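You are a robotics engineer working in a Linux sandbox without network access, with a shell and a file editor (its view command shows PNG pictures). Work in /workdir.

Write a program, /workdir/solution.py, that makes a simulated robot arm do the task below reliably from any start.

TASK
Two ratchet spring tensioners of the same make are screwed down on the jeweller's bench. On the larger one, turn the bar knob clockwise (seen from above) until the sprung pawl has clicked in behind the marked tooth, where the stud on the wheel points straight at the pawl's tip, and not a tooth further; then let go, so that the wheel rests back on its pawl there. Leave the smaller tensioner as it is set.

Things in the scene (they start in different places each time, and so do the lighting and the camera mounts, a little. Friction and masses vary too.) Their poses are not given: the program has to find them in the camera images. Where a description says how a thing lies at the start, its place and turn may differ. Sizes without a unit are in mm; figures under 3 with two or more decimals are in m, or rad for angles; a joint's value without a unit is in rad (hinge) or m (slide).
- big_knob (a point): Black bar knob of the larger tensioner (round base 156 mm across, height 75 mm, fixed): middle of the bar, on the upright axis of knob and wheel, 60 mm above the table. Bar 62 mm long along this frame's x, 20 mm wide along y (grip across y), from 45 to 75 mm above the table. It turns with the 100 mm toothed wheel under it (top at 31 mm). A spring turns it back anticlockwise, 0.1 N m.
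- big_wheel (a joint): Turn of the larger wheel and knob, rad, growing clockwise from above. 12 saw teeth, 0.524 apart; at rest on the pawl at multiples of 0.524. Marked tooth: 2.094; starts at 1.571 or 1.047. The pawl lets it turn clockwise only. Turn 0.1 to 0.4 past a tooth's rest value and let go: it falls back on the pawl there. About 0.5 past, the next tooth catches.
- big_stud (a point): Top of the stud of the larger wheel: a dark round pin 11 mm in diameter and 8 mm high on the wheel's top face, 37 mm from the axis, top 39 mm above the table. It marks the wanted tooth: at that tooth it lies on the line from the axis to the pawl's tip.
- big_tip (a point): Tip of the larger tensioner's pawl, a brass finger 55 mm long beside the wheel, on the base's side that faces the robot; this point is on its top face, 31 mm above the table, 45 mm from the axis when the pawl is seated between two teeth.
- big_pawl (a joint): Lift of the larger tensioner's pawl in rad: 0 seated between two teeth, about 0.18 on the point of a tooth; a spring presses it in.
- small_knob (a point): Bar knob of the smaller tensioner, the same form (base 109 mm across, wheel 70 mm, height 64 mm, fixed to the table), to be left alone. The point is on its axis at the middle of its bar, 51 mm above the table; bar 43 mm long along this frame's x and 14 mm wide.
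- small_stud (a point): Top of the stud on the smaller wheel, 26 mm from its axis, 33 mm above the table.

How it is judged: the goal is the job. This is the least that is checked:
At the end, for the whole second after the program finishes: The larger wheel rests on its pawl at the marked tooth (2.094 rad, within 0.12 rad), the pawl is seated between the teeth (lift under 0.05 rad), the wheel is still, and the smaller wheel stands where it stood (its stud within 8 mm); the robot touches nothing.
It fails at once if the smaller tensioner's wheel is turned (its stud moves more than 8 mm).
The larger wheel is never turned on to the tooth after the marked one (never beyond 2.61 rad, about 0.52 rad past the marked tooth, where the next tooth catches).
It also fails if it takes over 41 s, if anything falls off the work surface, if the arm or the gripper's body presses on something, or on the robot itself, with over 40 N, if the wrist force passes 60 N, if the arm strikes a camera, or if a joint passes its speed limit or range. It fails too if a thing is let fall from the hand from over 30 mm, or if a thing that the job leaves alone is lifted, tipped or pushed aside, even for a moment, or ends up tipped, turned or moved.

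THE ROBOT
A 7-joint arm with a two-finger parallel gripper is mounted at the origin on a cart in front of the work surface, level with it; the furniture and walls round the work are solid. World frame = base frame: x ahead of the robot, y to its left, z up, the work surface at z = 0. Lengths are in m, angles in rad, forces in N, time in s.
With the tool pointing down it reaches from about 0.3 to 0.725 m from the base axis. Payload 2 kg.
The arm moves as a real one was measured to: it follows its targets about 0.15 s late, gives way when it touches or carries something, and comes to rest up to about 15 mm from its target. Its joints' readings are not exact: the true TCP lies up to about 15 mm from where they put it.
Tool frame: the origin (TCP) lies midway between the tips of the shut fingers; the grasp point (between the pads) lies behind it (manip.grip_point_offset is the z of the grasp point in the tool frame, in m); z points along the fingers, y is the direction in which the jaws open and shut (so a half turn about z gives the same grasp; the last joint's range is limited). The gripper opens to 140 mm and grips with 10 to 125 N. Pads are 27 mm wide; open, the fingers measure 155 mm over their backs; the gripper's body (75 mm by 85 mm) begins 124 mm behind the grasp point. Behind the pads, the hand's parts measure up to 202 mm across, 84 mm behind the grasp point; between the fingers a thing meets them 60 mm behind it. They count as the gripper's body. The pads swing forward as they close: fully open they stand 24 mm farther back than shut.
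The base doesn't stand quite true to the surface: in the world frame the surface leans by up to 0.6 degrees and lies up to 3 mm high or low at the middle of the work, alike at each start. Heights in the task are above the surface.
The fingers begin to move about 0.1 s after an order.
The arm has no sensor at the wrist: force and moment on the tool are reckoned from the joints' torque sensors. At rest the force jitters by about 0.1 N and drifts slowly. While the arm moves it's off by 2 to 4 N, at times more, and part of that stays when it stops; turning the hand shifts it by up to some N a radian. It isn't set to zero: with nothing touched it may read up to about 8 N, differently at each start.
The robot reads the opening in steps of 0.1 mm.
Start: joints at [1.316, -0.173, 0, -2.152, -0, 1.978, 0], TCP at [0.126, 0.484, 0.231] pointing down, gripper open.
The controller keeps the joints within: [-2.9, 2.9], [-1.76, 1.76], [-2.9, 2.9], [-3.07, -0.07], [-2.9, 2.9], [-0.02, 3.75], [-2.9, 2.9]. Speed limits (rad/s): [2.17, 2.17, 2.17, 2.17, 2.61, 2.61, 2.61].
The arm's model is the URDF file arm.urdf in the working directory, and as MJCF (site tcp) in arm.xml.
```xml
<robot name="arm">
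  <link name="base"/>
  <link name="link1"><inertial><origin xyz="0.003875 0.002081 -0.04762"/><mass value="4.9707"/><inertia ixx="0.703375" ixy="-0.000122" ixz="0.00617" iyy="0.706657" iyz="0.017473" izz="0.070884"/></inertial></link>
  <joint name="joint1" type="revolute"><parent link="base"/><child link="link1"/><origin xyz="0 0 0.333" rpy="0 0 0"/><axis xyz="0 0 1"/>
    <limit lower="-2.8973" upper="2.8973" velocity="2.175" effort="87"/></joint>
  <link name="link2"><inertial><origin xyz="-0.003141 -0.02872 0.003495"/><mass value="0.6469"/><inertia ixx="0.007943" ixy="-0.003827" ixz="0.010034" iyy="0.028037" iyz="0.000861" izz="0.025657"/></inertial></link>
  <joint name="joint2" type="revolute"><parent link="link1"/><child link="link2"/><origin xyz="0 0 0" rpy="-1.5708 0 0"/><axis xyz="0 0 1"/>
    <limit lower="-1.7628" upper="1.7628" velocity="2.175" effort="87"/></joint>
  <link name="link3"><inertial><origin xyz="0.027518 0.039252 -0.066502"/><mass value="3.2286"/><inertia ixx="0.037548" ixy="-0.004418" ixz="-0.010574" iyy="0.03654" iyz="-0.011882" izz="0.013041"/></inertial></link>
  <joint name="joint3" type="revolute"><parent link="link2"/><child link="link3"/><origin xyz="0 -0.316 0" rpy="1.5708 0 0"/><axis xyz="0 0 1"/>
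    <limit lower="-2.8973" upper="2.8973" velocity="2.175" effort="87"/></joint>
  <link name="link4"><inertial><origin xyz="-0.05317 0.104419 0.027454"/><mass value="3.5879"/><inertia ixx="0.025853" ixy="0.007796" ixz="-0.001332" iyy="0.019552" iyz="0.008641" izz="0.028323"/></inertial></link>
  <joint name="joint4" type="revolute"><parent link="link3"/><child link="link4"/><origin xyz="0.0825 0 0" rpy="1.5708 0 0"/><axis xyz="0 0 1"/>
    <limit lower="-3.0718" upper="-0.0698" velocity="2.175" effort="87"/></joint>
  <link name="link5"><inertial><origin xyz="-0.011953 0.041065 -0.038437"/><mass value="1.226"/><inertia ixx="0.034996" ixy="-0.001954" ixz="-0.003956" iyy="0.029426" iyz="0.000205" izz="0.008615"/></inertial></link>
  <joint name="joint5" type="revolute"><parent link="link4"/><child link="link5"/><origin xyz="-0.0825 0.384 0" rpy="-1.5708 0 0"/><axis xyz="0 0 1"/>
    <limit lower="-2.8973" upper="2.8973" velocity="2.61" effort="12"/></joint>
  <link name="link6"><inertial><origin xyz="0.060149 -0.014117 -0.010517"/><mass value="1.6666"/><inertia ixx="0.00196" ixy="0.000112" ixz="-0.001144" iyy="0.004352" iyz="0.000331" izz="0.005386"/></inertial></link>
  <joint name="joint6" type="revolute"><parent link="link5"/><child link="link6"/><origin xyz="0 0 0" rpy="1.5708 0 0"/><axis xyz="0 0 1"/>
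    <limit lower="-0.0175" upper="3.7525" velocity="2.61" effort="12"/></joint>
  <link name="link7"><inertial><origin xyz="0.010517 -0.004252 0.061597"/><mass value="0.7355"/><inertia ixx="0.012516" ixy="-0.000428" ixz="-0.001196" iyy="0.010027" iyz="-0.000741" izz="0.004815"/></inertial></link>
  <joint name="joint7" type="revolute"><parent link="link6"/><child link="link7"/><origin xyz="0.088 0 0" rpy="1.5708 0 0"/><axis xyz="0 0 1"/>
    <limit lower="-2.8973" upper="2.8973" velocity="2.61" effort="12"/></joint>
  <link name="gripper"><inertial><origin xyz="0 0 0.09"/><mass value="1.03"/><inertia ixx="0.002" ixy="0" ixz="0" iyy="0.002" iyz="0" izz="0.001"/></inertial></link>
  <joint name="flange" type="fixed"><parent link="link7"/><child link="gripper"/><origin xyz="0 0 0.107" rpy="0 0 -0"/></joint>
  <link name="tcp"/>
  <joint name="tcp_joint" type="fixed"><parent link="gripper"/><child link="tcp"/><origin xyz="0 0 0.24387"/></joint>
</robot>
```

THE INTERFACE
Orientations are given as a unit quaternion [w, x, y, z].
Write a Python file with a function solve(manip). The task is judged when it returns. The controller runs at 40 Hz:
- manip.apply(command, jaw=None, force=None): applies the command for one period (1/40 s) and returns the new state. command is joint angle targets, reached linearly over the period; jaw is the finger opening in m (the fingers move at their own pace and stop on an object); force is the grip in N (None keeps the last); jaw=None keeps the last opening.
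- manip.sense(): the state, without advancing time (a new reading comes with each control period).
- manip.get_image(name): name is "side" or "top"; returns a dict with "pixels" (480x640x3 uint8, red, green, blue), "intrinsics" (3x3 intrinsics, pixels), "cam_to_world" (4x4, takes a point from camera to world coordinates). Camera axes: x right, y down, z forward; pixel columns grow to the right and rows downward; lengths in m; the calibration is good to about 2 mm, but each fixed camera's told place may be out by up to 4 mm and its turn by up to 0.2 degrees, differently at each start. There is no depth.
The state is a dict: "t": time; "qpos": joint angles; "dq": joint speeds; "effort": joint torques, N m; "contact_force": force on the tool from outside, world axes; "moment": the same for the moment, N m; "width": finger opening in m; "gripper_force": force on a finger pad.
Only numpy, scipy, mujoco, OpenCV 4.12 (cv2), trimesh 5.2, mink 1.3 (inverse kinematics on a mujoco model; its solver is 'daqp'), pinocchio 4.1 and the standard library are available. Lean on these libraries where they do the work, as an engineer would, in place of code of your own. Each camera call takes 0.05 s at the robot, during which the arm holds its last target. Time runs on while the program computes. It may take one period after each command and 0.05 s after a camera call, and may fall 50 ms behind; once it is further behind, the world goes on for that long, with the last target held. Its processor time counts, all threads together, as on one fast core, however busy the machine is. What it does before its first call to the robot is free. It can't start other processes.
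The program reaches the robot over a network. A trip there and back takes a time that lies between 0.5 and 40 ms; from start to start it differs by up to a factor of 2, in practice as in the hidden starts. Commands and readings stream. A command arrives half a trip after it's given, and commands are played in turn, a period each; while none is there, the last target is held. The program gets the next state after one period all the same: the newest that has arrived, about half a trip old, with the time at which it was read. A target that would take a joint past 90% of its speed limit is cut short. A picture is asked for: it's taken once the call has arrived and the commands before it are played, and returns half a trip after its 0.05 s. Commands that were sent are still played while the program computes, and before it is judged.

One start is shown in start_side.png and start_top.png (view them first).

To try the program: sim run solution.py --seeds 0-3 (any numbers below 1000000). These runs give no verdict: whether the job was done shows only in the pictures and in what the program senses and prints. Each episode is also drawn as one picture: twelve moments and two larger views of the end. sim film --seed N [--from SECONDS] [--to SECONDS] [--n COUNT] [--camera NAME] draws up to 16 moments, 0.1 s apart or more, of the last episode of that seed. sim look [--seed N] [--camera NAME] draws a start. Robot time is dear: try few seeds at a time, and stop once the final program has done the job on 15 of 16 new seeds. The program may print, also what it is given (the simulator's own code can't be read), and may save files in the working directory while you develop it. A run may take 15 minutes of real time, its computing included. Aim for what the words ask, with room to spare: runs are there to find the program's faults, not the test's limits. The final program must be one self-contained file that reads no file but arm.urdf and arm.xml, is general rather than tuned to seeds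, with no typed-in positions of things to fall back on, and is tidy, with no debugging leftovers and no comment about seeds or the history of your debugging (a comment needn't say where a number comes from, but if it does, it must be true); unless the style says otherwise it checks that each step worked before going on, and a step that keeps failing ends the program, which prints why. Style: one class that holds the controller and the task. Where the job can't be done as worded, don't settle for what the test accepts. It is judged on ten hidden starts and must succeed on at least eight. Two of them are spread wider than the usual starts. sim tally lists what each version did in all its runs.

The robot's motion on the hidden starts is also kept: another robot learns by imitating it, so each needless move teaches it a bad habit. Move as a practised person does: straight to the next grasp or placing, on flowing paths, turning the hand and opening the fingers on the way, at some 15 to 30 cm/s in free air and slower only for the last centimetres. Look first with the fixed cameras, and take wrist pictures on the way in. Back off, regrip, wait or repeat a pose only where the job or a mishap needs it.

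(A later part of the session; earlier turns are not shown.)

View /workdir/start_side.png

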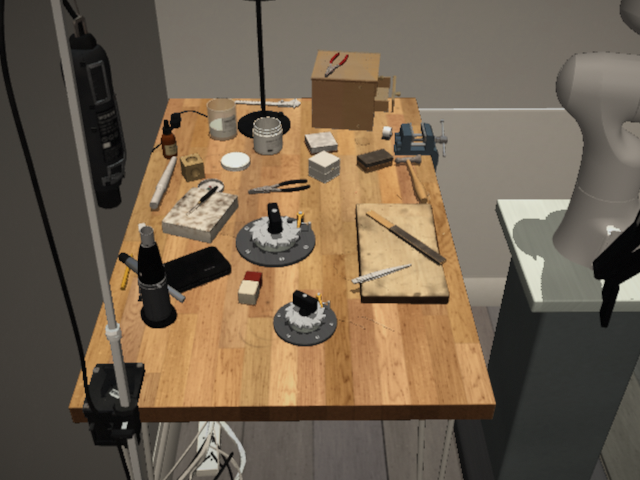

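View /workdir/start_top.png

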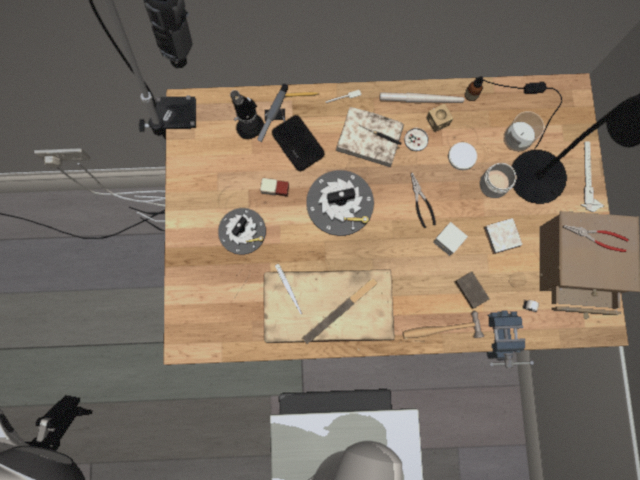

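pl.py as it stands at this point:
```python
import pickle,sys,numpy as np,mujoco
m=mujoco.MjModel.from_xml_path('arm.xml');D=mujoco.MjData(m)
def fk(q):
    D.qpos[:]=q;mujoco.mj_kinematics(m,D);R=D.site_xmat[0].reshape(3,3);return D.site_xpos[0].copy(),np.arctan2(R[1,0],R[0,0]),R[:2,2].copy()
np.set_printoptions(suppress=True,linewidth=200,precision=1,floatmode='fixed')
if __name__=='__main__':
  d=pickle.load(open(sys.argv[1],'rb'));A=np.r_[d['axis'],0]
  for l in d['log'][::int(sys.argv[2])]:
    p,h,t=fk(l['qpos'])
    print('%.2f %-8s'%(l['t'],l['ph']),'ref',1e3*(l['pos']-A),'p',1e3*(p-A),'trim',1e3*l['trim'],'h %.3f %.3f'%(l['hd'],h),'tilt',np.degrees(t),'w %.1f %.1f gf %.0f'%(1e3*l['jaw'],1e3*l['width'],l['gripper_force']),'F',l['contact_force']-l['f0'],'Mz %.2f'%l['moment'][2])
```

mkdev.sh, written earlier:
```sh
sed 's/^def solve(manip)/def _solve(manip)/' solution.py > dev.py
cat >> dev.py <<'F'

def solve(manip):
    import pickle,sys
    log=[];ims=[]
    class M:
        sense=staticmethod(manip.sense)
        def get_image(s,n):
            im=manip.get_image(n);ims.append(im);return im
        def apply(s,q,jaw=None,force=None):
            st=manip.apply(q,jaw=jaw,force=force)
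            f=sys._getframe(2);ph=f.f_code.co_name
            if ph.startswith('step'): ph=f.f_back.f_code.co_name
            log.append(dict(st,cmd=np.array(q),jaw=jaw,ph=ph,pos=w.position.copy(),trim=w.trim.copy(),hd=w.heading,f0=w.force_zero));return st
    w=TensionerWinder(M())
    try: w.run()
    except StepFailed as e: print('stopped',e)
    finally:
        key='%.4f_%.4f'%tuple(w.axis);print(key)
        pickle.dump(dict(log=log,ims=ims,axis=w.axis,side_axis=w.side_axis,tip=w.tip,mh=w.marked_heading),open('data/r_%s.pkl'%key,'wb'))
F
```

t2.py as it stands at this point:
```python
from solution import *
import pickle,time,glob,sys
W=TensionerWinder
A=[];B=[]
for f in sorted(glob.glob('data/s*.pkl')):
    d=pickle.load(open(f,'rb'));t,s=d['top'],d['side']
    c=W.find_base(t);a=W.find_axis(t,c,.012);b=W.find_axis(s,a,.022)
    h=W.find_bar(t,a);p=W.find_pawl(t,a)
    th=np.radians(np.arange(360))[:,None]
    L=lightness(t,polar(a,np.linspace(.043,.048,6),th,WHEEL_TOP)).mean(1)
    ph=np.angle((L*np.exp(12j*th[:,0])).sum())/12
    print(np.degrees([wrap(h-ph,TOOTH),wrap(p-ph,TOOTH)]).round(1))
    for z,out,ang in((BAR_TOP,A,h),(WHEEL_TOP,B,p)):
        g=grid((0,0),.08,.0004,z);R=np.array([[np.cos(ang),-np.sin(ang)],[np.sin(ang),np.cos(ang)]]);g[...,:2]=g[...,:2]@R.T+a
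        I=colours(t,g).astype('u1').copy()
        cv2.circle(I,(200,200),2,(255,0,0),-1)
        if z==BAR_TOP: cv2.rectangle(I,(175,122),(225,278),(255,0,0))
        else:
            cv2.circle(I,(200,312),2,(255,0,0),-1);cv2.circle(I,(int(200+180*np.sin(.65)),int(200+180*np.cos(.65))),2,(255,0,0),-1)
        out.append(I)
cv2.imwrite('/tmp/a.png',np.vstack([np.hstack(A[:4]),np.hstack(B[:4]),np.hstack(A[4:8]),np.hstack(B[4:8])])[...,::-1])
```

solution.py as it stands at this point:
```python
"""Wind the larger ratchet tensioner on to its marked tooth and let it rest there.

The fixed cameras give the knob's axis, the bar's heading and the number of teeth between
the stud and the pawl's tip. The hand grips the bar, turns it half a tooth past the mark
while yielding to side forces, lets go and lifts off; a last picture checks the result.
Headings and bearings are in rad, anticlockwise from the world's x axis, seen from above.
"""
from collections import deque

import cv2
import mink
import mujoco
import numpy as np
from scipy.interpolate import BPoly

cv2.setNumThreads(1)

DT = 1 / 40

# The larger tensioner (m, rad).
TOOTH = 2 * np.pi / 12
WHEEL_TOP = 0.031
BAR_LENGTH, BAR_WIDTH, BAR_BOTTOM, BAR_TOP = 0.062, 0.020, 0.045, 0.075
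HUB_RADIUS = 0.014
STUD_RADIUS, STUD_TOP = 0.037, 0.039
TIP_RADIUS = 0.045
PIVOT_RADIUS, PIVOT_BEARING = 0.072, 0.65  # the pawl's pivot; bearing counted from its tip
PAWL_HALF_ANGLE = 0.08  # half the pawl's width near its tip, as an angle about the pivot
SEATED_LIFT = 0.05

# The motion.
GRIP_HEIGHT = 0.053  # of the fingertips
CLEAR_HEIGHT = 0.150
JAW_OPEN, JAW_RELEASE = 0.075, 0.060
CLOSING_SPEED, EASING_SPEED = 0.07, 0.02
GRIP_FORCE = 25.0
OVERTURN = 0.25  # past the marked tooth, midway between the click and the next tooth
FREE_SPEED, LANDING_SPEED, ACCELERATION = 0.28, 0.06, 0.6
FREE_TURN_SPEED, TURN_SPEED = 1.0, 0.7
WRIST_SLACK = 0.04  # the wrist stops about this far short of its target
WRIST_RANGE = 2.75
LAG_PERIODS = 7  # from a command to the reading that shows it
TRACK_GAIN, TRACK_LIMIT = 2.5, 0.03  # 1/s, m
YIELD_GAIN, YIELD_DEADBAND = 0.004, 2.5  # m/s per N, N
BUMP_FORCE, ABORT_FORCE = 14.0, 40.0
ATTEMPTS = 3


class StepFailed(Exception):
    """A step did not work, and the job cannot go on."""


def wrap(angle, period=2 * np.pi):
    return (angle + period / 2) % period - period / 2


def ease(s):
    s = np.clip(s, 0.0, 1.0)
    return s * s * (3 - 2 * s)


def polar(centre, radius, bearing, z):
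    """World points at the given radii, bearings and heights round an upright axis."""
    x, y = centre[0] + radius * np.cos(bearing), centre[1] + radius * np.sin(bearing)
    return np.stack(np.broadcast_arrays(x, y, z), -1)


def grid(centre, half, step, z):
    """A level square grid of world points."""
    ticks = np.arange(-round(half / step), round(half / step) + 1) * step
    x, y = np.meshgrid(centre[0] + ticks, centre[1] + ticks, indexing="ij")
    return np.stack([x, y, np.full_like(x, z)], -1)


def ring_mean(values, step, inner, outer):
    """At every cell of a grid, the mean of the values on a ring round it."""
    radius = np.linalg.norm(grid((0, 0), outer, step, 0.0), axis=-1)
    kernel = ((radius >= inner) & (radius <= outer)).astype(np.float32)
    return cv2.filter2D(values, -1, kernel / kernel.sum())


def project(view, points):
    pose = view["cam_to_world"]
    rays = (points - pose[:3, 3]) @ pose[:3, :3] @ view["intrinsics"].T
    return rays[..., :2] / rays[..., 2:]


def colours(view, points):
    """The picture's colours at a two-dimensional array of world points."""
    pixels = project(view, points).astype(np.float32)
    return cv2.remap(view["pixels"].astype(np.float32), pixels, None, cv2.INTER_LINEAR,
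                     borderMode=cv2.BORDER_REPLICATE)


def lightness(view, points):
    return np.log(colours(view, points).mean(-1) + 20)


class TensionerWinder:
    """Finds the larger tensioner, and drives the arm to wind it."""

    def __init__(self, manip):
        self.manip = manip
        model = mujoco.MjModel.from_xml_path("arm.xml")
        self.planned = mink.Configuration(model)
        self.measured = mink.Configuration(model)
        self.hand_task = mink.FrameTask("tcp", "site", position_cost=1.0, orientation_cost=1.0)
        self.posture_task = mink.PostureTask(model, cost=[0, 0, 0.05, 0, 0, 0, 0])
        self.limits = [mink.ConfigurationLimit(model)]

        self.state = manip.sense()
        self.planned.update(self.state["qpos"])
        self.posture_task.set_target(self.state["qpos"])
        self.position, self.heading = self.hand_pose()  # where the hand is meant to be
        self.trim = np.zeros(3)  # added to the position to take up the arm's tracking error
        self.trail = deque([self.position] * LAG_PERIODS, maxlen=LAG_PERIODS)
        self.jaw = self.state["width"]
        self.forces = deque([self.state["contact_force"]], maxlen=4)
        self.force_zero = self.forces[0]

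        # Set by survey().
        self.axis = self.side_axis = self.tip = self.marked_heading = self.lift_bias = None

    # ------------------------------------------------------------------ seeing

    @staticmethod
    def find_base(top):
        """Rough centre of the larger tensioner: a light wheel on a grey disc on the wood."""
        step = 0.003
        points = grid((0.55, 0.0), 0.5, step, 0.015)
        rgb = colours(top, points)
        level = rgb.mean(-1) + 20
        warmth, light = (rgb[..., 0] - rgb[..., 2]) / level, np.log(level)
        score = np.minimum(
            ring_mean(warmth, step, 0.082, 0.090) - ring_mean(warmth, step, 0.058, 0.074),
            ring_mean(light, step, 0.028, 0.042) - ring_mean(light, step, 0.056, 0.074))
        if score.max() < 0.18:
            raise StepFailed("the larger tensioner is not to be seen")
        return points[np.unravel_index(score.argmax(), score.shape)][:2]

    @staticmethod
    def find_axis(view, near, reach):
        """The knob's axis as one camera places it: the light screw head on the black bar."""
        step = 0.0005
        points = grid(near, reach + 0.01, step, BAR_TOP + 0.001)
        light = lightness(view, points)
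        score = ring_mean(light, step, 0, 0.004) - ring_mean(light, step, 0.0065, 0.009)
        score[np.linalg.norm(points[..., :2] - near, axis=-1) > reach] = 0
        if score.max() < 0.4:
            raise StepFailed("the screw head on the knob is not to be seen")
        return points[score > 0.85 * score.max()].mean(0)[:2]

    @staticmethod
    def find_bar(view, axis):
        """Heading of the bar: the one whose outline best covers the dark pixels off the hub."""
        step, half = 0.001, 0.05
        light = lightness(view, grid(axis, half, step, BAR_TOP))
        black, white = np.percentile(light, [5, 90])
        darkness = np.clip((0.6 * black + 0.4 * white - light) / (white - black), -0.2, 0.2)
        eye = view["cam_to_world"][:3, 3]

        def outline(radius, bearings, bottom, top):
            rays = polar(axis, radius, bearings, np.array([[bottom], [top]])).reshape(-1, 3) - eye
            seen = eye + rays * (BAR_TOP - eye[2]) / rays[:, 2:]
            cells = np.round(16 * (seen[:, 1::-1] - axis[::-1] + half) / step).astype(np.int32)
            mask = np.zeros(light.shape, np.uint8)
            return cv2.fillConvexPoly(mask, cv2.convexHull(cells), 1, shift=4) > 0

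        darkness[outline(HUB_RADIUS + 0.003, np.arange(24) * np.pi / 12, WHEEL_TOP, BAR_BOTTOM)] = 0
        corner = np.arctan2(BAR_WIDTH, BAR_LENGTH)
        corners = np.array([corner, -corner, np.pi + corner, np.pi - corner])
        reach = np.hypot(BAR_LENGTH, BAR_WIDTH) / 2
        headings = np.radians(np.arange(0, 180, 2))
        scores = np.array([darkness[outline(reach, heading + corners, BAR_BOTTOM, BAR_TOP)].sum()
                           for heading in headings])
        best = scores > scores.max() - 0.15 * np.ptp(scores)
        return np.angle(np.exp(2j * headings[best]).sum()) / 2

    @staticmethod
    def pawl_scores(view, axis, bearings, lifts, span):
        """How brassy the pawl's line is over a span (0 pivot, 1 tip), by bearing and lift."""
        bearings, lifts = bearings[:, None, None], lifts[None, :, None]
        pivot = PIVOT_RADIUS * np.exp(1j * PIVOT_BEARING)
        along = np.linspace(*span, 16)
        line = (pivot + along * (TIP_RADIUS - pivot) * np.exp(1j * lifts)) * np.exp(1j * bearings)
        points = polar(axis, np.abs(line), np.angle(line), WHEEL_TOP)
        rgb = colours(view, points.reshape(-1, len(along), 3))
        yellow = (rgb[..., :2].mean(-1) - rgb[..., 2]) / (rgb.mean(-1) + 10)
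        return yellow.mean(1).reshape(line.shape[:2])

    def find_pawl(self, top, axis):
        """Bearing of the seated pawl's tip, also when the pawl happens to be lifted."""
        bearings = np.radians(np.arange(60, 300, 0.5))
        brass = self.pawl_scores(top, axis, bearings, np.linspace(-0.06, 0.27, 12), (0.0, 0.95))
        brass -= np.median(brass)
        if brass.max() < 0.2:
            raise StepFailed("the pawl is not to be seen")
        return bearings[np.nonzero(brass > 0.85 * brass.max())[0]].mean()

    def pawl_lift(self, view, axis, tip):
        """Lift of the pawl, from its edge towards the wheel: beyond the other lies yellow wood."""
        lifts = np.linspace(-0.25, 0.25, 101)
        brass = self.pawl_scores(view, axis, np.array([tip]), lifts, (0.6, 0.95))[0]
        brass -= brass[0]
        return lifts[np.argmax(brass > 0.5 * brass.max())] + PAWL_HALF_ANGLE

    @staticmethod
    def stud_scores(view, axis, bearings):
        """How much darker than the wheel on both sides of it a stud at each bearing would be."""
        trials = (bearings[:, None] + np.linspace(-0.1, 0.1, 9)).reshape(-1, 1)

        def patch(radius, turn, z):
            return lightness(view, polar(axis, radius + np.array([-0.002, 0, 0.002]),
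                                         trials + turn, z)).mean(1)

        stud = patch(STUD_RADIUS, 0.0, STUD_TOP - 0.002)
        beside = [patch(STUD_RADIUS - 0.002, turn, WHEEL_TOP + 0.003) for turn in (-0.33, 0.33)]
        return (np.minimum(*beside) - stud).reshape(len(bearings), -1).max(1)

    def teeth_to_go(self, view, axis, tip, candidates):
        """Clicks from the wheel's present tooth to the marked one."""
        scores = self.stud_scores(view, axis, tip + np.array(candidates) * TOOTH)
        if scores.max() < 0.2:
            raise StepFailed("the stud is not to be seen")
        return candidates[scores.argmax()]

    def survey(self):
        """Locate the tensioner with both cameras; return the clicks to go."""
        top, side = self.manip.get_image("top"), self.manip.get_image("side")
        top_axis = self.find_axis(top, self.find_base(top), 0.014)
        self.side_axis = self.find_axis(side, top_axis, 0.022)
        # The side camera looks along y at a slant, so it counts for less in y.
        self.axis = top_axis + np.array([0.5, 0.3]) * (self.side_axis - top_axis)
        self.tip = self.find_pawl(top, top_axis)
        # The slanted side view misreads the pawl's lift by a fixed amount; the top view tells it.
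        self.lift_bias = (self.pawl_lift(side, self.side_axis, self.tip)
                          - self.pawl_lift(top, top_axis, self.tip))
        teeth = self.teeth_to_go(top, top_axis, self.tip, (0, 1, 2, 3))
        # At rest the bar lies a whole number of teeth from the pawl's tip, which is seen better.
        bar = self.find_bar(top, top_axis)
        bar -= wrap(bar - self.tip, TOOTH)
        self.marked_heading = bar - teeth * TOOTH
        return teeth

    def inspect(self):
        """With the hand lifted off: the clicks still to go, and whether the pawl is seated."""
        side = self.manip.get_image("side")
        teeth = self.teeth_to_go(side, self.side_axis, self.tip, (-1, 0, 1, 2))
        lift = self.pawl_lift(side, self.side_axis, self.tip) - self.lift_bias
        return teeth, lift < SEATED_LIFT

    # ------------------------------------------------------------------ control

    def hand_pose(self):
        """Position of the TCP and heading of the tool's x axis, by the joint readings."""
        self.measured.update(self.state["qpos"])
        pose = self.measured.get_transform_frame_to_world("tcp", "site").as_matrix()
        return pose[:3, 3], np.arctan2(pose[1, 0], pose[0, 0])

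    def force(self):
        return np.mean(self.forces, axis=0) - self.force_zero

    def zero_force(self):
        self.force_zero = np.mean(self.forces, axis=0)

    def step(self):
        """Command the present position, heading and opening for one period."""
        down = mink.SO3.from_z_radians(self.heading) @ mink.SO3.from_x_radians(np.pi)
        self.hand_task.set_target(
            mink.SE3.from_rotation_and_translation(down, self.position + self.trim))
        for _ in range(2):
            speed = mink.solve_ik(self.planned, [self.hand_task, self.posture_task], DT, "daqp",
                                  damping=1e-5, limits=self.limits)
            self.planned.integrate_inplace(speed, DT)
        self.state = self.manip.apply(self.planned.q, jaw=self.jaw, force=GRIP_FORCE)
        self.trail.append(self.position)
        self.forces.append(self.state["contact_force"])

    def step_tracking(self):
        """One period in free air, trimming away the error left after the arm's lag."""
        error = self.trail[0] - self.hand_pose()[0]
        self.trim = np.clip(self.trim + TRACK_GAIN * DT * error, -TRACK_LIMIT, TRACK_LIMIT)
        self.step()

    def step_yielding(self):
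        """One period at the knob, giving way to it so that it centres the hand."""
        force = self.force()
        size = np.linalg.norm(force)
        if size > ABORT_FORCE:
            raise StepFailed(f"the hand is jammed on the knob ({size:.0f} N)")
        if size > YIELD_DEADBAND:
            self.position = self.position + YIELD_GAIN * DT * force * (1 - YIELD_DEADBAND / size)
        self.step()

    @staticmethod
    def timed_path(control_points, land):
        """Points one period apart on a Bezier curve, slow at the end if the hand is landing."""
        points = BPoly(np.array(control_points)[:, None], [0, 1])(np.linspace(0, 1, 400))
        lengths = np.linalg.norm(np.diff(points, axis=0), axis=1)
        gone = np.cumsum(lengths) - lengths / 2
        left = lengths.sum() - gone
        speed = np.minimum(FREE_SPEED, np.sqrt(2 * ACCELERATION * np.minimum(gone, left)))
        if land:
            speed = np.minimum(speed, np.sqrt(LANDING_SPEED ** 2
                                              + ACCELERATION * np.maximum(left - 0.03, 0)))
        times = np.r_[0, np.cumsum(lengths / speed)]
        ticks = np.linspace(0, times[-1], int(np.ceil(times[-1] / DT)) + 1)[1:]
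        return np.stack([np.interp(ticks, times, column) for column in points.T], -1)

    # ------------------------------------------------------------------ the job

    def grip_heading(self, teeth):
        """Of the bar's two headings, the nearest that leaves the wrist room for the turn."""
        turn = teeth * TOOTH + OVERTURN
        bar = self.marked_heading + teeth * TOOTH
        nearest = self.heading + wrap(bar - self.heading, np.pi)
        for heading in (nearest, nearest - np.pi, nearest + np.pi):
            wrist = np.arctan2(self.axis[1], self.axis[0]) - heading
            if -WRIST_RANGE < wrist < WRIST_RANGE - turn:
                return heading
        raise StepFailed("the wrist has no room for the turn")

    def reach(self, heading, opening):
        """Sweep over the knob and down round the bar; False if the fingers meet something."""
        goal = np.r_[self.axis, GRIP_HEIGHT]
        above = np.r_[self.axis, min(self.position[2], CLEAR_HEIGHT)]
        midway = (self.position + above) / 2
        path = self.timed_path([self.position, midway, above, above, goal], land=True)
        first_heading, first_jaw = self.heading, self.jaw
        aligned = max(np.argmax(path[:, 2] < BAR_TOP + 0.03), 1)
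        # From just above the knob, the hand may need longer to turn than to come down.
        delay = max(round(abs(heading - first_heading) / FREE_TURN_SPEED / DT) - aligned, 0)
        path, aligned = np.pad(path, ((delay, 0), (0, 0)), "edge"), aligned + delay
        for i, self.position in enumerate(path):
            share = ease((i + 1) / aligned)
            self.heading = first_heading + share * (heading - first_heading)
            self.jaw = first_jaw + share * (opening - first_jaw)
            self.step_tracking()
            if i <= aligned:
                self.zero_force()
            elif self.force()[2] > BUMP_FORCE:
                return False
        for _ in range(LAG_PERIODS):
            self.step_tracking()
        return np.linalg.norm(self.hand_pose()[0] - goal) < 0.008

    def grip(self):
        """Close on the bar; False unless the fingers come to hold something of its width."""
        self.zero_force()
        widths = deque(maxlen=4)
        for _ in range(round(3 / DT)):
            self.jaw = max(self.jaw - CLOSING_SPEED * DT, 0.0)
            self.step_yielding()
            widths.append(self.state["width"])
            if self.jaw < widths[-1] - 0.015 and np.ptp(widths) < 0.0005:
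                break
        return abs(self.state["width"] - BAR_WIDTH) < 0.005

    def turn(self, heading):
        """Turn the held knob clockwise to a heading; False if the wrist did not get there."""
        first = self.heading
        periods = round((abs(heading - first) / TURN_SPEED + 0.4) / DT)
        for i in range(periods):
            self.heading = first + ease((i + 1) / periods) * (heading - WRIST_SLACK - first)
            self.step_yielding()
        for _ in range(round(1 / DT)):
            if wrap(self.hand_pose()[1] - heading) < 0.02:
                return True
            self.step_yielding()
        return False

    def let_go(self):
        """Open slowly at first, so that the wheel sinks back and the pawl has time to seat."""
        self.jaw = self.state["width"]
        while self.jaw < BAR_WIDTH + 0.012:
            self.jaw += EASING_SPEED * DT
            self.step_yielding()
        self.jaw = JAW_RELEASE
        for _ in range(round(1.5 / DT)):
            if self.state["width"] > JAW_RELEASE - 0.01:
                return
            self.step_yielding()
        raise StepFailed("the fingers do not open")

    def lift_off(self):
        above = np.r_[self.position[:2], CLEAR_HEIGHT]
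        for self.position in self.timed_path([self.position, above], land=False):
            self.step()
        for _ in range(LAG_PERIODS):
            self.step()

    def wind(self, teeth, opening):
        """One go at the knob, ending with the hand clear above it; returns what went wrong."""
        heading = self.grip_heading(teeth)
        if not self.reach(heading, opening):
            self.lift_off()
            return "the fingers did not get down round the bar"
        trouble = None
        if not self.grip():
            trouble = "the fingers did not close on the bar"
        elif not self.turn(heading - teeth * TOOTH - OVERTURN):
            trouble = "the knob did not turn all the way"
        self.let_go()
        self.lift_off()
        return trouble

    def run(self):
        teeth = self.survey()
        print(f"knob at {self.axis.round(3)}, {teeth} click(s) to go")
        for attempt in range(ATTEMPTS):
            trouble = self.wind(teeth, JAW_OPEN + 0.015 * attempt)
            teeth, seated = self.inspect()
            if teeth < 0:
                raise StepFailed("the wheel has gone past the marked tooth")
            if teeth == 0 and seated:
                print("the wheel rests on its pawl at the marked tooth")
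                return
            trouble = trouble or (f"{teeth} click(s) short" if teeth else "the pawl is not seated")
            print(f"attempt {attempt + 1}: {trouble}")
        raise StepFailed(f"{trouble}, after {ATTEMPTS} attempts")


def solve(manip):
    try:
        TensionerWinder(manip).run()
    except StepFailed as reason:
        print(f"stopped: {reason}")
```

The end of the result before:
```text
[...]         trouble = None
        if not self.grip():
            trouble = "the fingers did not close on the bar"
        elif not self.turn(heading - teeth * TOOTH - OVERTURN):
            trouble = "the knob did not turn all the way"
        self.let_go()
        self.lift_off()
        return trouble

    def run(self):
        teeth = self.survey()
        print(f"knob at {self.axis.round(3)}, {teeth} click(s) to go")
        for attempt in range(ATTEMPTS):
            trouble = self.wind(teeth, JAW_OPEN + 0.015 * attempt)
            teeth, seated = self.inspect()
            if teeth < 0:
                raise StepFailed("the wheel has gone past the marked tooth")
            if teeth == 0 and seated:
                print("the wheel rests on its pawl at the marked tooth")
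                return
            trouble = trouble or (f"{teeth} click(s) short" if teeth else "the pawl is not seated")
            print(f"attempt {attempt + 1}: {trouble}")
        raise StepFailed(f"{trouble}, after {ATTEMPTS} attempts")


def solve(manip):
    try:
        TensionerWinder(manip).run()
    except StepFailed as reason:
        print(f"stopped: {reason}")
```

```bash
cd /workdir; sed -i 's/if score.max() < 0.4:/if score.max() < 0.25:/' solution.py; sim run solution.py --seeds 100-107 | grep -v drawn | sed 's/peaks (.*):/peaks/' ; ls pics | tail -30
```

```text
seed 100: ran (10.02 s, 0.11 s of it while the program computed)
  peaks {'wrist_N': 4.67, 'joint_speed': 0.39}
  printed:
    knob at [0.583 0.135], 2 click(s) to go
    the wheel rests on its pawl at the marked tooth
seed 101: ran (10.47 s, 0.11 s of it while the program computed)
  peaks {'wrist_N': 9.25, 'joint_speed': 0.5}
  printed:
    knob at [ 0.597 -0.049], 2 click(s) to go
    the wheel rests on its pawl at the marked tooth
seed 102: ran (9.88 s, 0.1 s of it while the program computed)
  peaks {'wrist_N': 8.6, 'joint_speed': 0.38}
  printed:
    knob at [0.566 0.179], 2 click(s) to go
    the wheel rests on its pawl at the marked tooth
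seed 103: ran (10.41 s, 0.1 s of it while the program computed)
  peaks {'wrist_N': 10.43, 'joint_speed': 0.43}
  printed:
    knob at [ 0.612 -0.002], 2 click(s) to go
    the wheel rests on its pawl at the marked tooth
seed 104: ran (9.21 s)
  peaks {'wrist_N': 7.64, 'joint_speed': 0.3}
  printed:
    knob at [0.618 0.203], 1 click(s) to go
    the wheel rests on its pawl at the marked tooth
seed 105: ran (10.02 s, 0.07 s of it while the program computed)
  peaks {'wrist_N': 11.99, 'joint_speed': 0.43}
  printed:
    knob at [0.652 0.237], 2 click(s) to go
    the wheel rests on its pawl at the marked tooth
seed 106: ran (10.84 s, 0.21 s of it while the program computed)
  peaks {'wrist_N': 9.55, 'joint_speed': 0.4}
  printed:
    knob at [ 0.618 -0.125], 2 click(s) to go
    the wheel rests on its pawl at the marked tooth
seed 107: ran (9.09 s, 0.11 s of it while the program computed)
  peaks {'wrist_N': 7.77, 'joint_speed': 0.4}
  printed:
    knob at [0.591 0.27 ], 1 click(s) to go
    the wheel rests on its pawl at the marked tooth
8 run
film_13_2.png
film_13_3.png
film_13_4.png
film_13_5.png
film_14_3.png
film_17_6.png
film_17_7.png
film_17_8.png
film_18_3.png
film_26_100.png
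film_26_101.png
film_26_102.png
film_26_103.png
film_26_104.png
film_26_105.png
film_26_106.png
film_26_107.png
film_9_1.png
look_1.png
part_0_4.png
```

```bash
cd /workdir; sim run solution.py --seeds 108-115 > /tmp/o; grep -v drawn /tmp/o | sed 's/peaks (.*):/peaks/'
python - <<'E'
import cv2,glob,numpy as np
A=[]
for s in range(100,116):
    I=cv2.imread(glob.glob(f'pics/film_*_{s}.png')[0])[675:,600:]
    g=np.log(cv2.resize(I,None,fx=1,fy=1).astype('f4').mean(2)+20);f=I.astype('f4')
    m=(((f[...,2]-f[...,0])/(f.mean(2)+20))<.22).astype('f4');best=None
    for r in (34,38,42):
        k=np.zeros((81,121),'f4');cv2.ellipse(k,(60,40),(r,int(r*.62)),0,0,360,1,-1);o=np.zeros_like(k);cv2.ellipse(o,(60,40),(r+6,int(r*.62)+5),0,0,360,1,-1);o-=k
        sc=cv2.filter2D(m,-1,k/k.sum()-o/o.sum())[170:350,200:330]
        if best is None or sc.max()>best[0]: best=(sc.max(),np.unravel_index(sc.argmax(),sc.shape))
    y,x=best[1][0]+170,best[1][1]+200
    C=cv2.resize(I[y-48:y+28,x-42:x+48],None,fx=5,fy=5,interpolation=cv2.INTER_CUBIC);C=(255*(C/255)**.65).astype('u1');cv2.putText(C,str(s),(5,25),0,.8,(255,255,255),2);A.append(C)
cv2.imwrite('/tmp/a.png',np.vstack([np.hstack(A[i:i+4]) for i in range(0,16,4)]))
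E
```

View /tmp/a.png

```text
seed 108: stopped at 11.10 s: the force at the wrist passed 60 N (11.1 s, 0.11 s of it while the program computed)
  peaks {'wrist_N': 60.48, 'joint_speed': 0.57}
  printed:
    knob at [0.516 0.279], 1 click(s) to go
    attempt 1: 2 click(s) short
seed 109: ran (9.62 s, 0.06 s of it while the program computed)
  peaks {'wrist_N': 5.67, 'joint_speed': 0.3}
  printed:
    knob at [ 0.575 -0.006], 1 click(s) to go
    the wheel rests on its pawl at the marked tooth
seed 110: ran (10.52 s, 0.09 s of it while the program computed)
  peaks {'wrist_N': 5.48, 'joint_speed': 0.46}
  printed:
    knob at [ 0.599 -0.066], 2 click(s) to go
    the wheel rests on its pawl at the marked tooth
seed 111: ran (10.05 s, 0.12 s of it while the program computed)
  peaks {'wrist_N': 5.9, 'joint_speed': 0.35}
  printed:
    knob at [0.646 0.264], 2 click(s) to go
    the wheel rests on its pawl at the marked tooth
seed 112: ran (8.78 s)
  peaks {'wrist_N': 7.08, 'joint_speed': 0.3}
  printed:
    knob at [0.487 0.263], 1 click(s) to go
    the wheel rests on its pawl at the marked tooth
seed 113: ran (9.51 s, 0.21 s of it while the program computed)
  peaks {'wrist_N': 7.3, 'joint_speed': 0.3}
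  printed:
    knob at [0.659 0.236], 1 click(s) to go
    the wheel rests on its pawl at the marked tooth
seed 114: ran (10.65 s, 0.12 s of it while the program computed)
  peaks {'wrist_N': 8.25, 'joint_speed': 0.41}
  printed:
    knob at [ 0.59  -0.112], 2 click(s) to go
    the wheel rests on its pawl at the marked tooth
seed 115: stopped at 12.66 s: the force at the wrist passed 60 N (12.66 s, 0.1 s of it while the program computed)
  peaks {'wrist_N': 61.26, 'joint_speed': 0.57}
  printed:
    knob at [ 0.609 -0.016], 2 click(s) to go
    attempt 1: 2 click(s) short
8 run
```

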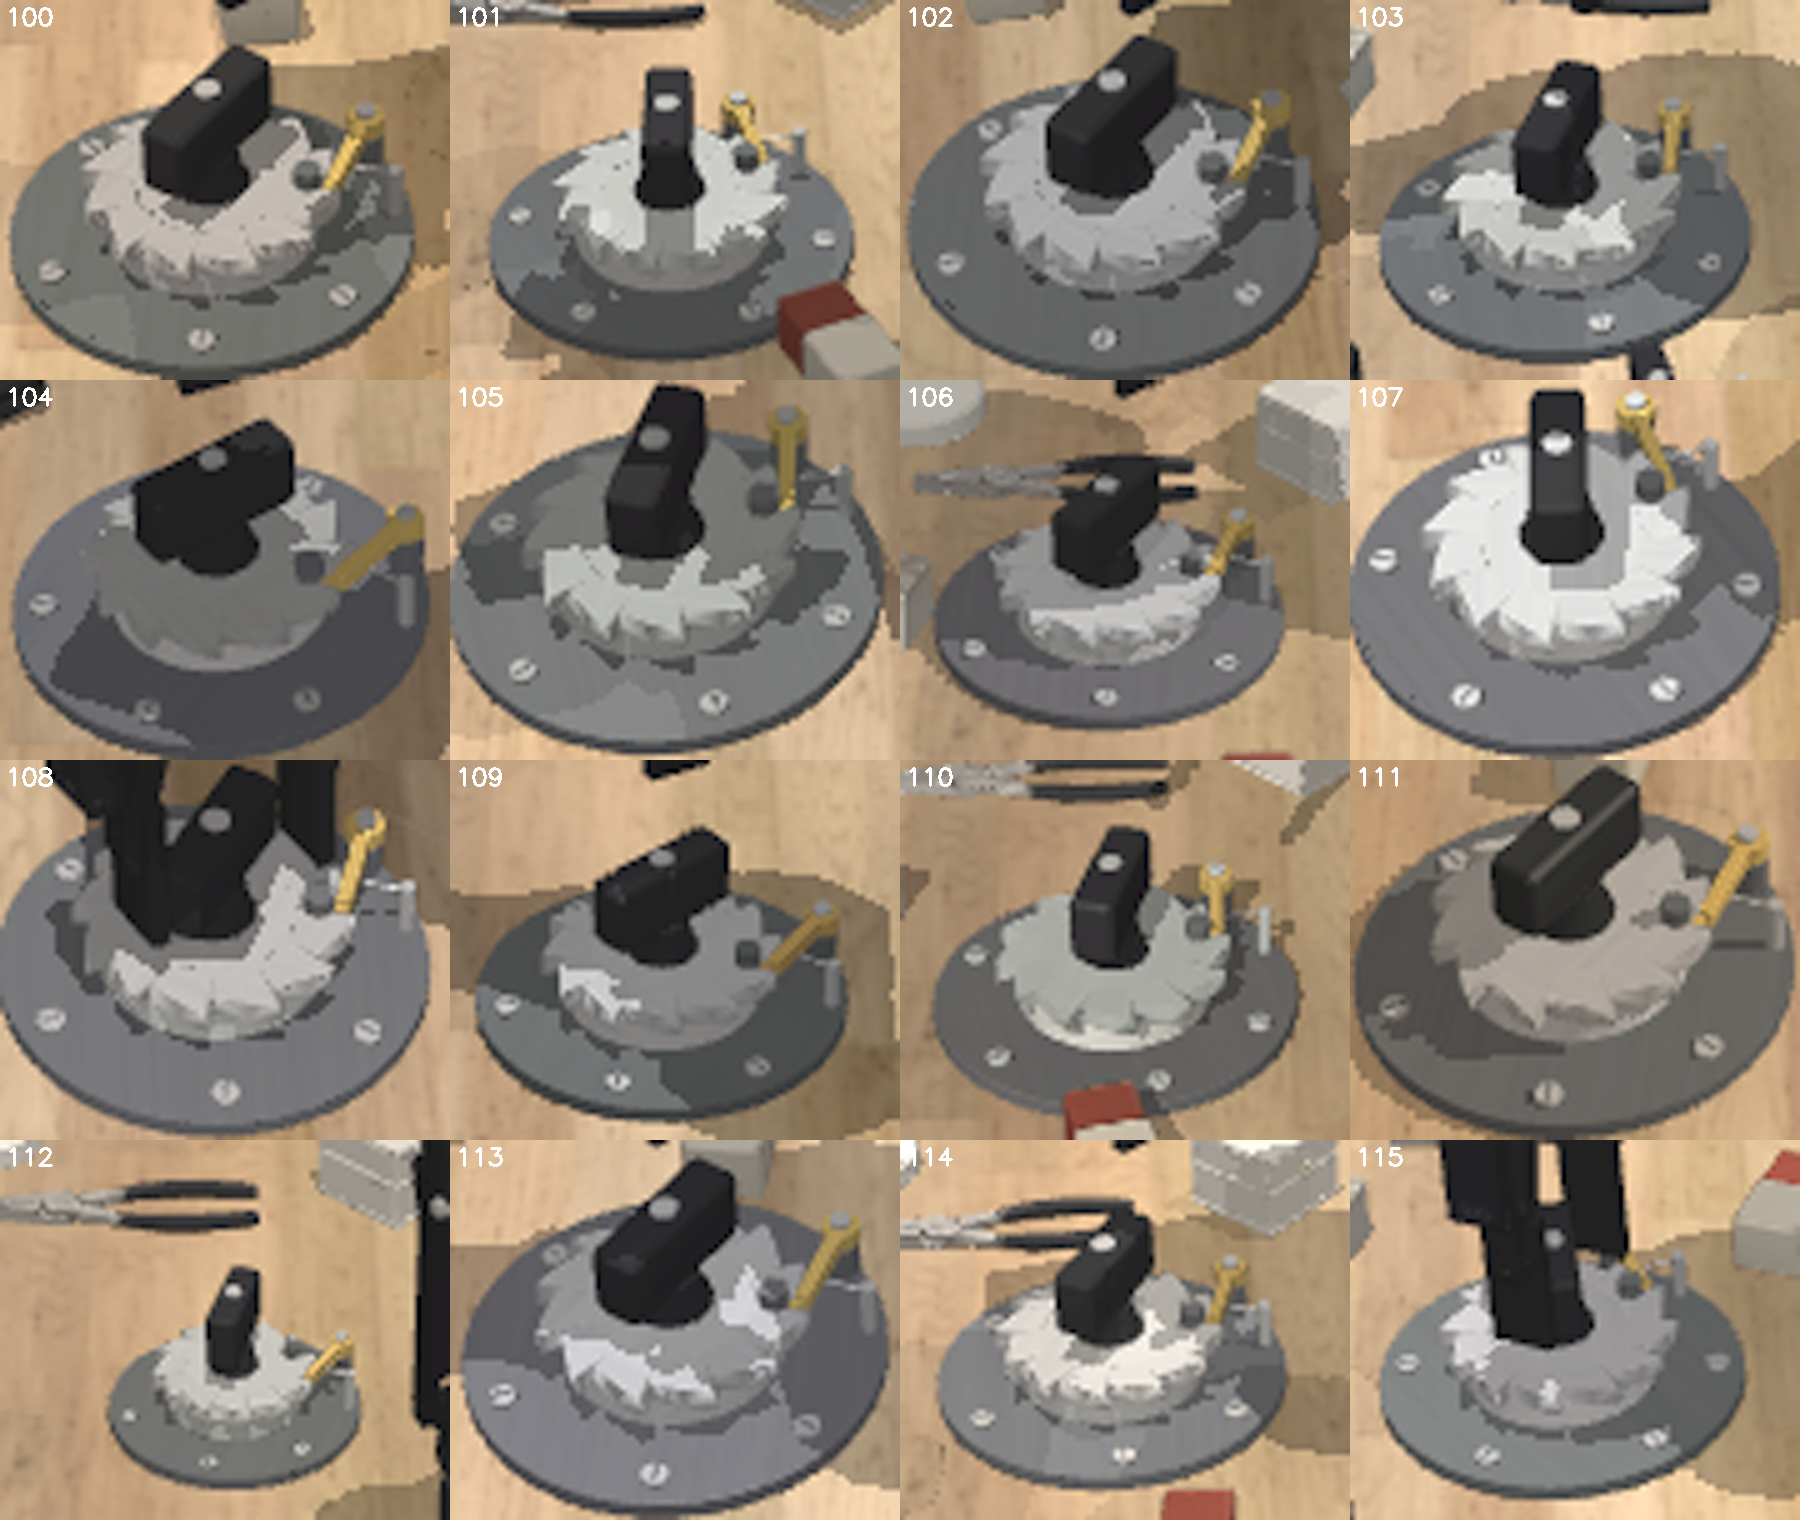

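```bash
cd /workdir; sh mkdev.sh; sed -i 's/^HOLD=True/HOLD=False/' dev.py; sim run dev.py --seeds 108 | grep -v peaks;  sim run dev.py --seeds 115| grep -v peaks; ls -t data | head -3; f=$(ls -t data/r_* | sed -n 2p); python pl.py $f 2 | tail -32; python end.py 2
```

View /tmp/a.png

```text
seed 108: stopped at 11.10 s: the force at the wrist passed 60 N (11.1 s, 0.11 s of it while the program computed)
  printed:
    knob at [0.516 0.279], 1 click(s) to go
    attempt 1: 2 click(s) short
    0.5159_0.2791
seed 108 drawn, picture: /workdir/pics/film_35_108.png
1 run
seed 115: stopped at 12.55 s: the force at the wrist passed 60 N (12.55 s)
  printed:
    knob at [ 0.609 -0.016], 2 click(s) to go
    attempt 1: 2 click(s) short
    0.6088_-0.0163
seed 115 drawn, picture: /workdir/pics/film_36_115.png
1 run
r_0.6088_-0.0163.pkl
r_0.5159_0.2791.pkl
r_0.5732_-0.1167.pkl
9.54 reach    ref [ 0.0 -0.0 60.0] p [-1.7 -0.9 69.7] trim [8.0 4.8 3.2] h 2.127 2.110 tilt [-0.8 -0.5] w 90.0 90.0 gf 0 F [ 0.0  0.7 -0.8] Mz 0.05
9.59 reach    ref [ 0.0 -0.0 57.0] p [-1.2 -0.6 67.8] trim [8.1 4.9 3.1] h 2.127 2.110 tilt [-0.8 -0.5] w 90.0 90.0 gf 0 F [ 0.8  0.6 -0.7] Mz 0.07
9.64 reach    ref [ 0.0 -0.0 54.4] p [-1.0 -0.5 65.5] trim [8.3 5.0 2.8] h 2.127 2.110 tilt [-0.8 -0.6] w 90.0 90.0 gf 0 F [-1.6  0.8 -1.4] Mz 0.07
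9.69 reach    ref [ 0.0  0.0 53.0] p [-0.7 -0.4 62.7] trim [8.4 5.0 2.5] h 2.127 2.110 tilt [-0.9 -0.6] w 90.0 90.0 gf 0 F [-1.2  0.8 -2.7] Mz 0.06
9.74 reach    ref [ 0.0  0.0 53.0] p [-0.4 -0.2 59.7] trim [8.5 5.1 2.1] h 2.127 2.110 tilt [-0.9 -0.6] w 90.0 90.0 gf 0 F [ 1.1  1.9 -1.7] Mz 0.10
9.79 reach    ref [ 0.0  0.0 53.0] p [-0.2 -0.1 56.6] trim [8.5 5.1 1.8] h 2.127 2.110 tilt [-0.9 -0.6] w 90.0 90.0 gf 0 F [ 1.2 -1.1 -3.4] Mz 0.03
9.84 reach    ref [ 0.0  0.0 53.0] p [ 0.0  0.0 54.1] trim [8.5 5.1 1.6] h 2.127 2.110 tilt [-0.9 -0.6] w 90.0 90.0 gf 0 F [-0.1 -0.9 -1.7] Mz 0.02
9.89 grip     ref [ 0.0  0.0 53.0] p [ 0.2  0.1 52.3] trim [8.5 5.1 1.5] h 2.127 2.110 tilt [-0.9 -0.6] w 88.2 90.0 gf 0 F [ 0.4 -0.8  1.3] Mz 0.01
9.94 grip     ref [ 0.0  0.0 53.0] p [ 0.4  0.2 51.5] trim [8.5 5.1 1.5] h 2.127 2.110 tilt [-0.9 -0.6] w 84.7 90.0 gf 0 F [0.6 1.5 1.8] Mz 0.09
9.99 grip     ref [ 0.0  0.0 53.0] p [ 0.6  0.3 51.4] trim [8.5 5.1 1.5] h 2.127 2.110 tilt [-0.9 -0.6] w 81.2 88.6 gf 0 F [1.2 0.3 1.0] Mz 0.06
10.04 grip     ref [ 0.0  0.0 53.0] p [ 1.0  0.5 51.7] trim [8.5 5.1 1.5] h 2.127 2.110 tilt [-0.9 -0.6] w 77.7 85.2 gf 0 F [1.0 0.8 1.6] Mz 0.06
10.09 grip     ref [ 0.0  0.0 53.0] p [ 1.5  0.8 52.1] trim [8.5 5.1 1.5] h 2.127 2.110 tilt [-0.8 -0.6] w 74.2 81.6 gf 0 F [0.8 0.2 2.2] Mz 0.04
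10.14 grip     ref [ 0.0  0.0 53.0] p [ 1.8  0.9 52.4] trim [8.5 5.1 1.5] h 2.127 2.110 tilt [-0.8 -0.5] w 70.7 78.1 gf 0 F [1.5 0.7 1.5] Mz 0.07
10.19 grip     ref [ 0.0  0.0 53.0] p [ 1.9  1.0 52.5] trim [8.5 5.1 1.5] h 2.127 2.110 tilt [-0.8 -0.5] w 67.2 74.7 gf 0 F [ 0.5 -0.6  1.9] Mz 0.02
10.24 grip     ref [ 0.0  0.0 53.0] p [ 1.9  1.0 52.5] trim [8.5 5.1 1.5] h 2.127 2.110 tilt [-0.8 -0.5] w 63.7 71.1 gf 0 F [ 0.2 -0.7  1.4] Mz 0.00
10.29 grip     ref [ 0.0  0.0 53.0] p [ 1.9  1.0 52.5] trim [8.5 5.1 1.5] h 2.127 2.110 tilt [-0.8 -0.5] w 60.2 67.6 gf 0 F [ 0.4 -0.8  1.4] Mz 0.01
10.34 grip     ref [ 0.0  0.0 53.0] p [ 2.2  1.2 52.6] trim [8.5 5.1 1.5] h 2.127 2.110 tilt [-0.7 -0.5] w 56.7 64.2 gf 1 F [2.0 0.9 2.9] Mz 0.02
10.39 grip     ref [-0.0 -0.0 53.1] p [ 2.6  1.5 53.0] trim [8.5 5.1 1.5] h 2.127 2.110 tilt [-0.7 -0.5] w 53.2 62.2 gf 25 F [-4.5 -3.0  5.7] Mz -0.05
10.44 grip     ref [-0.2 -0.2 53.6] p [ 2.6  1.4 53.0] trim [8.5 5.1 1.5] h 2.127 2.110 tilt [-0.7 -0.5] w 49.7 62.2 gf 25 F [-4.2 -3.4  5.3] Mz -0.04
10.49 grip     ref [-0.8 -0.6 54.4] p [ 2.6  1.4 53.0] trim [8.5 5.1 1.5] h 2.127 2.110 tilt [-0.7 -0.5] w 46.2 62.2 gf 25 F [-4.4 -3.5  5.5] Mz -0.07
10.54 lift_off ref [-0.8 -0.6 55.4] p [ 2.6  1.4 53.0] trim [8.5 5.1 1.5] h 2.127 2.110 tilt [-0.7 -0.5] w 60.0 62.2 gf 25 F [-4.6 -3.1  5.8] Mz -0.07
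10.59 lift_off ref [-0.8 -0.6 57.8] p [ 2.6  1.4 53.0] trim [8.5 5.1 1.5] h 2.127 2.110 tilt [-0.7 -0.5] w 60.0 62.2 gf 25 F [-4.6 -3.2  5.8] Mz -0.07
10.64 lift_off ref [-0.8 -0.6 61.6] p [ 2.6  1.5 53.0] trim [8.5 5.1 1.5] h 2.127 2.110 tilt [-0.7 -0.5] w 60.0 62.2 gf 25 F [-4.9 -3.2  4.6] Mz -0.04
10.69 lift_off ref [-0.8 -0.6 66.9] p [ 2.7  1.5 53.1] trim [8.5 5.1 1.5] h 2.127 2.110 tilt [-0.7 -0.5] w 60.0 62.2 gf 25 F [-4.0 -2.7  1.8] Mz -0.06
10.74 lift_off ref [-0.8 -0.6 73.5] p [ 2.7  1.5 53.3] trim [8.5 5.1 1.5] h 2.127 2.110 tilt [-0.6 -0.5] w 60.0 62.2 gf 26 F [-3.5 -2.5 -2.3] Mz -0.05
10.79 lift_off ref [-0.8 -0.6 81.7] p [ 2.8  1.6 53.5] trim [8.5 5.1 1.5] h 2.127 2.110 tilt [-0.6 -0.4] w 60.0 62.1 gf 26 F [-3.5 -2.2 -7.3] Mz -0.04
10.84 lift_off ref [-0.8 -0.6 91.2] p [ 2.9  1.6 53.7] trim [8.5 5.1 1.5] h 2.127 2.110 tilt [-0.6 -0.4] w 60.0 62.1 gf 27 F [ -2.6  -1.6 -13.6] Mz -0.04
10.89 lift_off ref [ -0.8  -0.6 102.2] p [ 3.0  1.7 54.0] trim [8.5 5.1 1.5] h 2.127 2.110 tilt [-0.6 -0.4] w 60.0 62.0 gf 28 F [ -0.5  -1.2 -21.1] Mz -0.05
10.94 lift_off ref [ -0.8  -0.6 113.2] p [ 3.2  1.7 54.5] trim [8.5 5.1 1.5] h 2.127 2.110 tilt [-0.6 -0.4] w 60.0 61.8 gf 30 F [  0.7  -0.9 -32.5] Mz -0.08
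10.99 lift_off ref [ -0.8  -0.6 122.7] p [ 3.3  1.8 54.9] trim [8.5 5.1 1.5] h 2.127 2.110 tilt [-0.6 -0.5] w 60.0 61.7 gf 31 F [  3.7   0.5 -44.3] Mz -0.07
11.04 lift_off ref [ -0.8  -0.6 130.8] p [ 3.4  1.8 55.4] trim [8.5 5.1 1.5] h 2.127 2.110 tilt [-0.7 -0.5] w 60.0 61.6 gf 32 F [  4.0   1.7 -53.0] Mz -0.11
11.09 lift_off ref [ -0.8  -0.6 137.5] p [ 3.4  1.9 55.9] trim [8.5 5.1 1.5] h 2.127 2.110 tilt [-0.7 -0.5] w 60.0 61.4 gf 33 F [  6.2   4.7 -64.3] Mz -0.09
0.5159_0.2791 start [ 0.0  0.6 -0.5  0.5] end [-0.6  0.6 -0.2  0.9] lift 0.040 0.035 over 0.235 land [0.0 0.0 0.0] grip [ 3.0  1.0 -0.0] turn [ 9.0  0.0 -1.0] w 19.8..19.9 q7 -1.09 -0.35
0.6088_-0.0163 start [ 0.0  0.0  0.6 -0.2] end [-0.0  0.6 -0.4  0.6] lift 0.055 0.040 over 0.235 land [ 0.0  0.0 -0.0] grip [ 1.0 -5.0 -0.0] turn [ 5.0 -3.0 -2.0] w 20.3..20.3 q7 -2.69 -1.43
```

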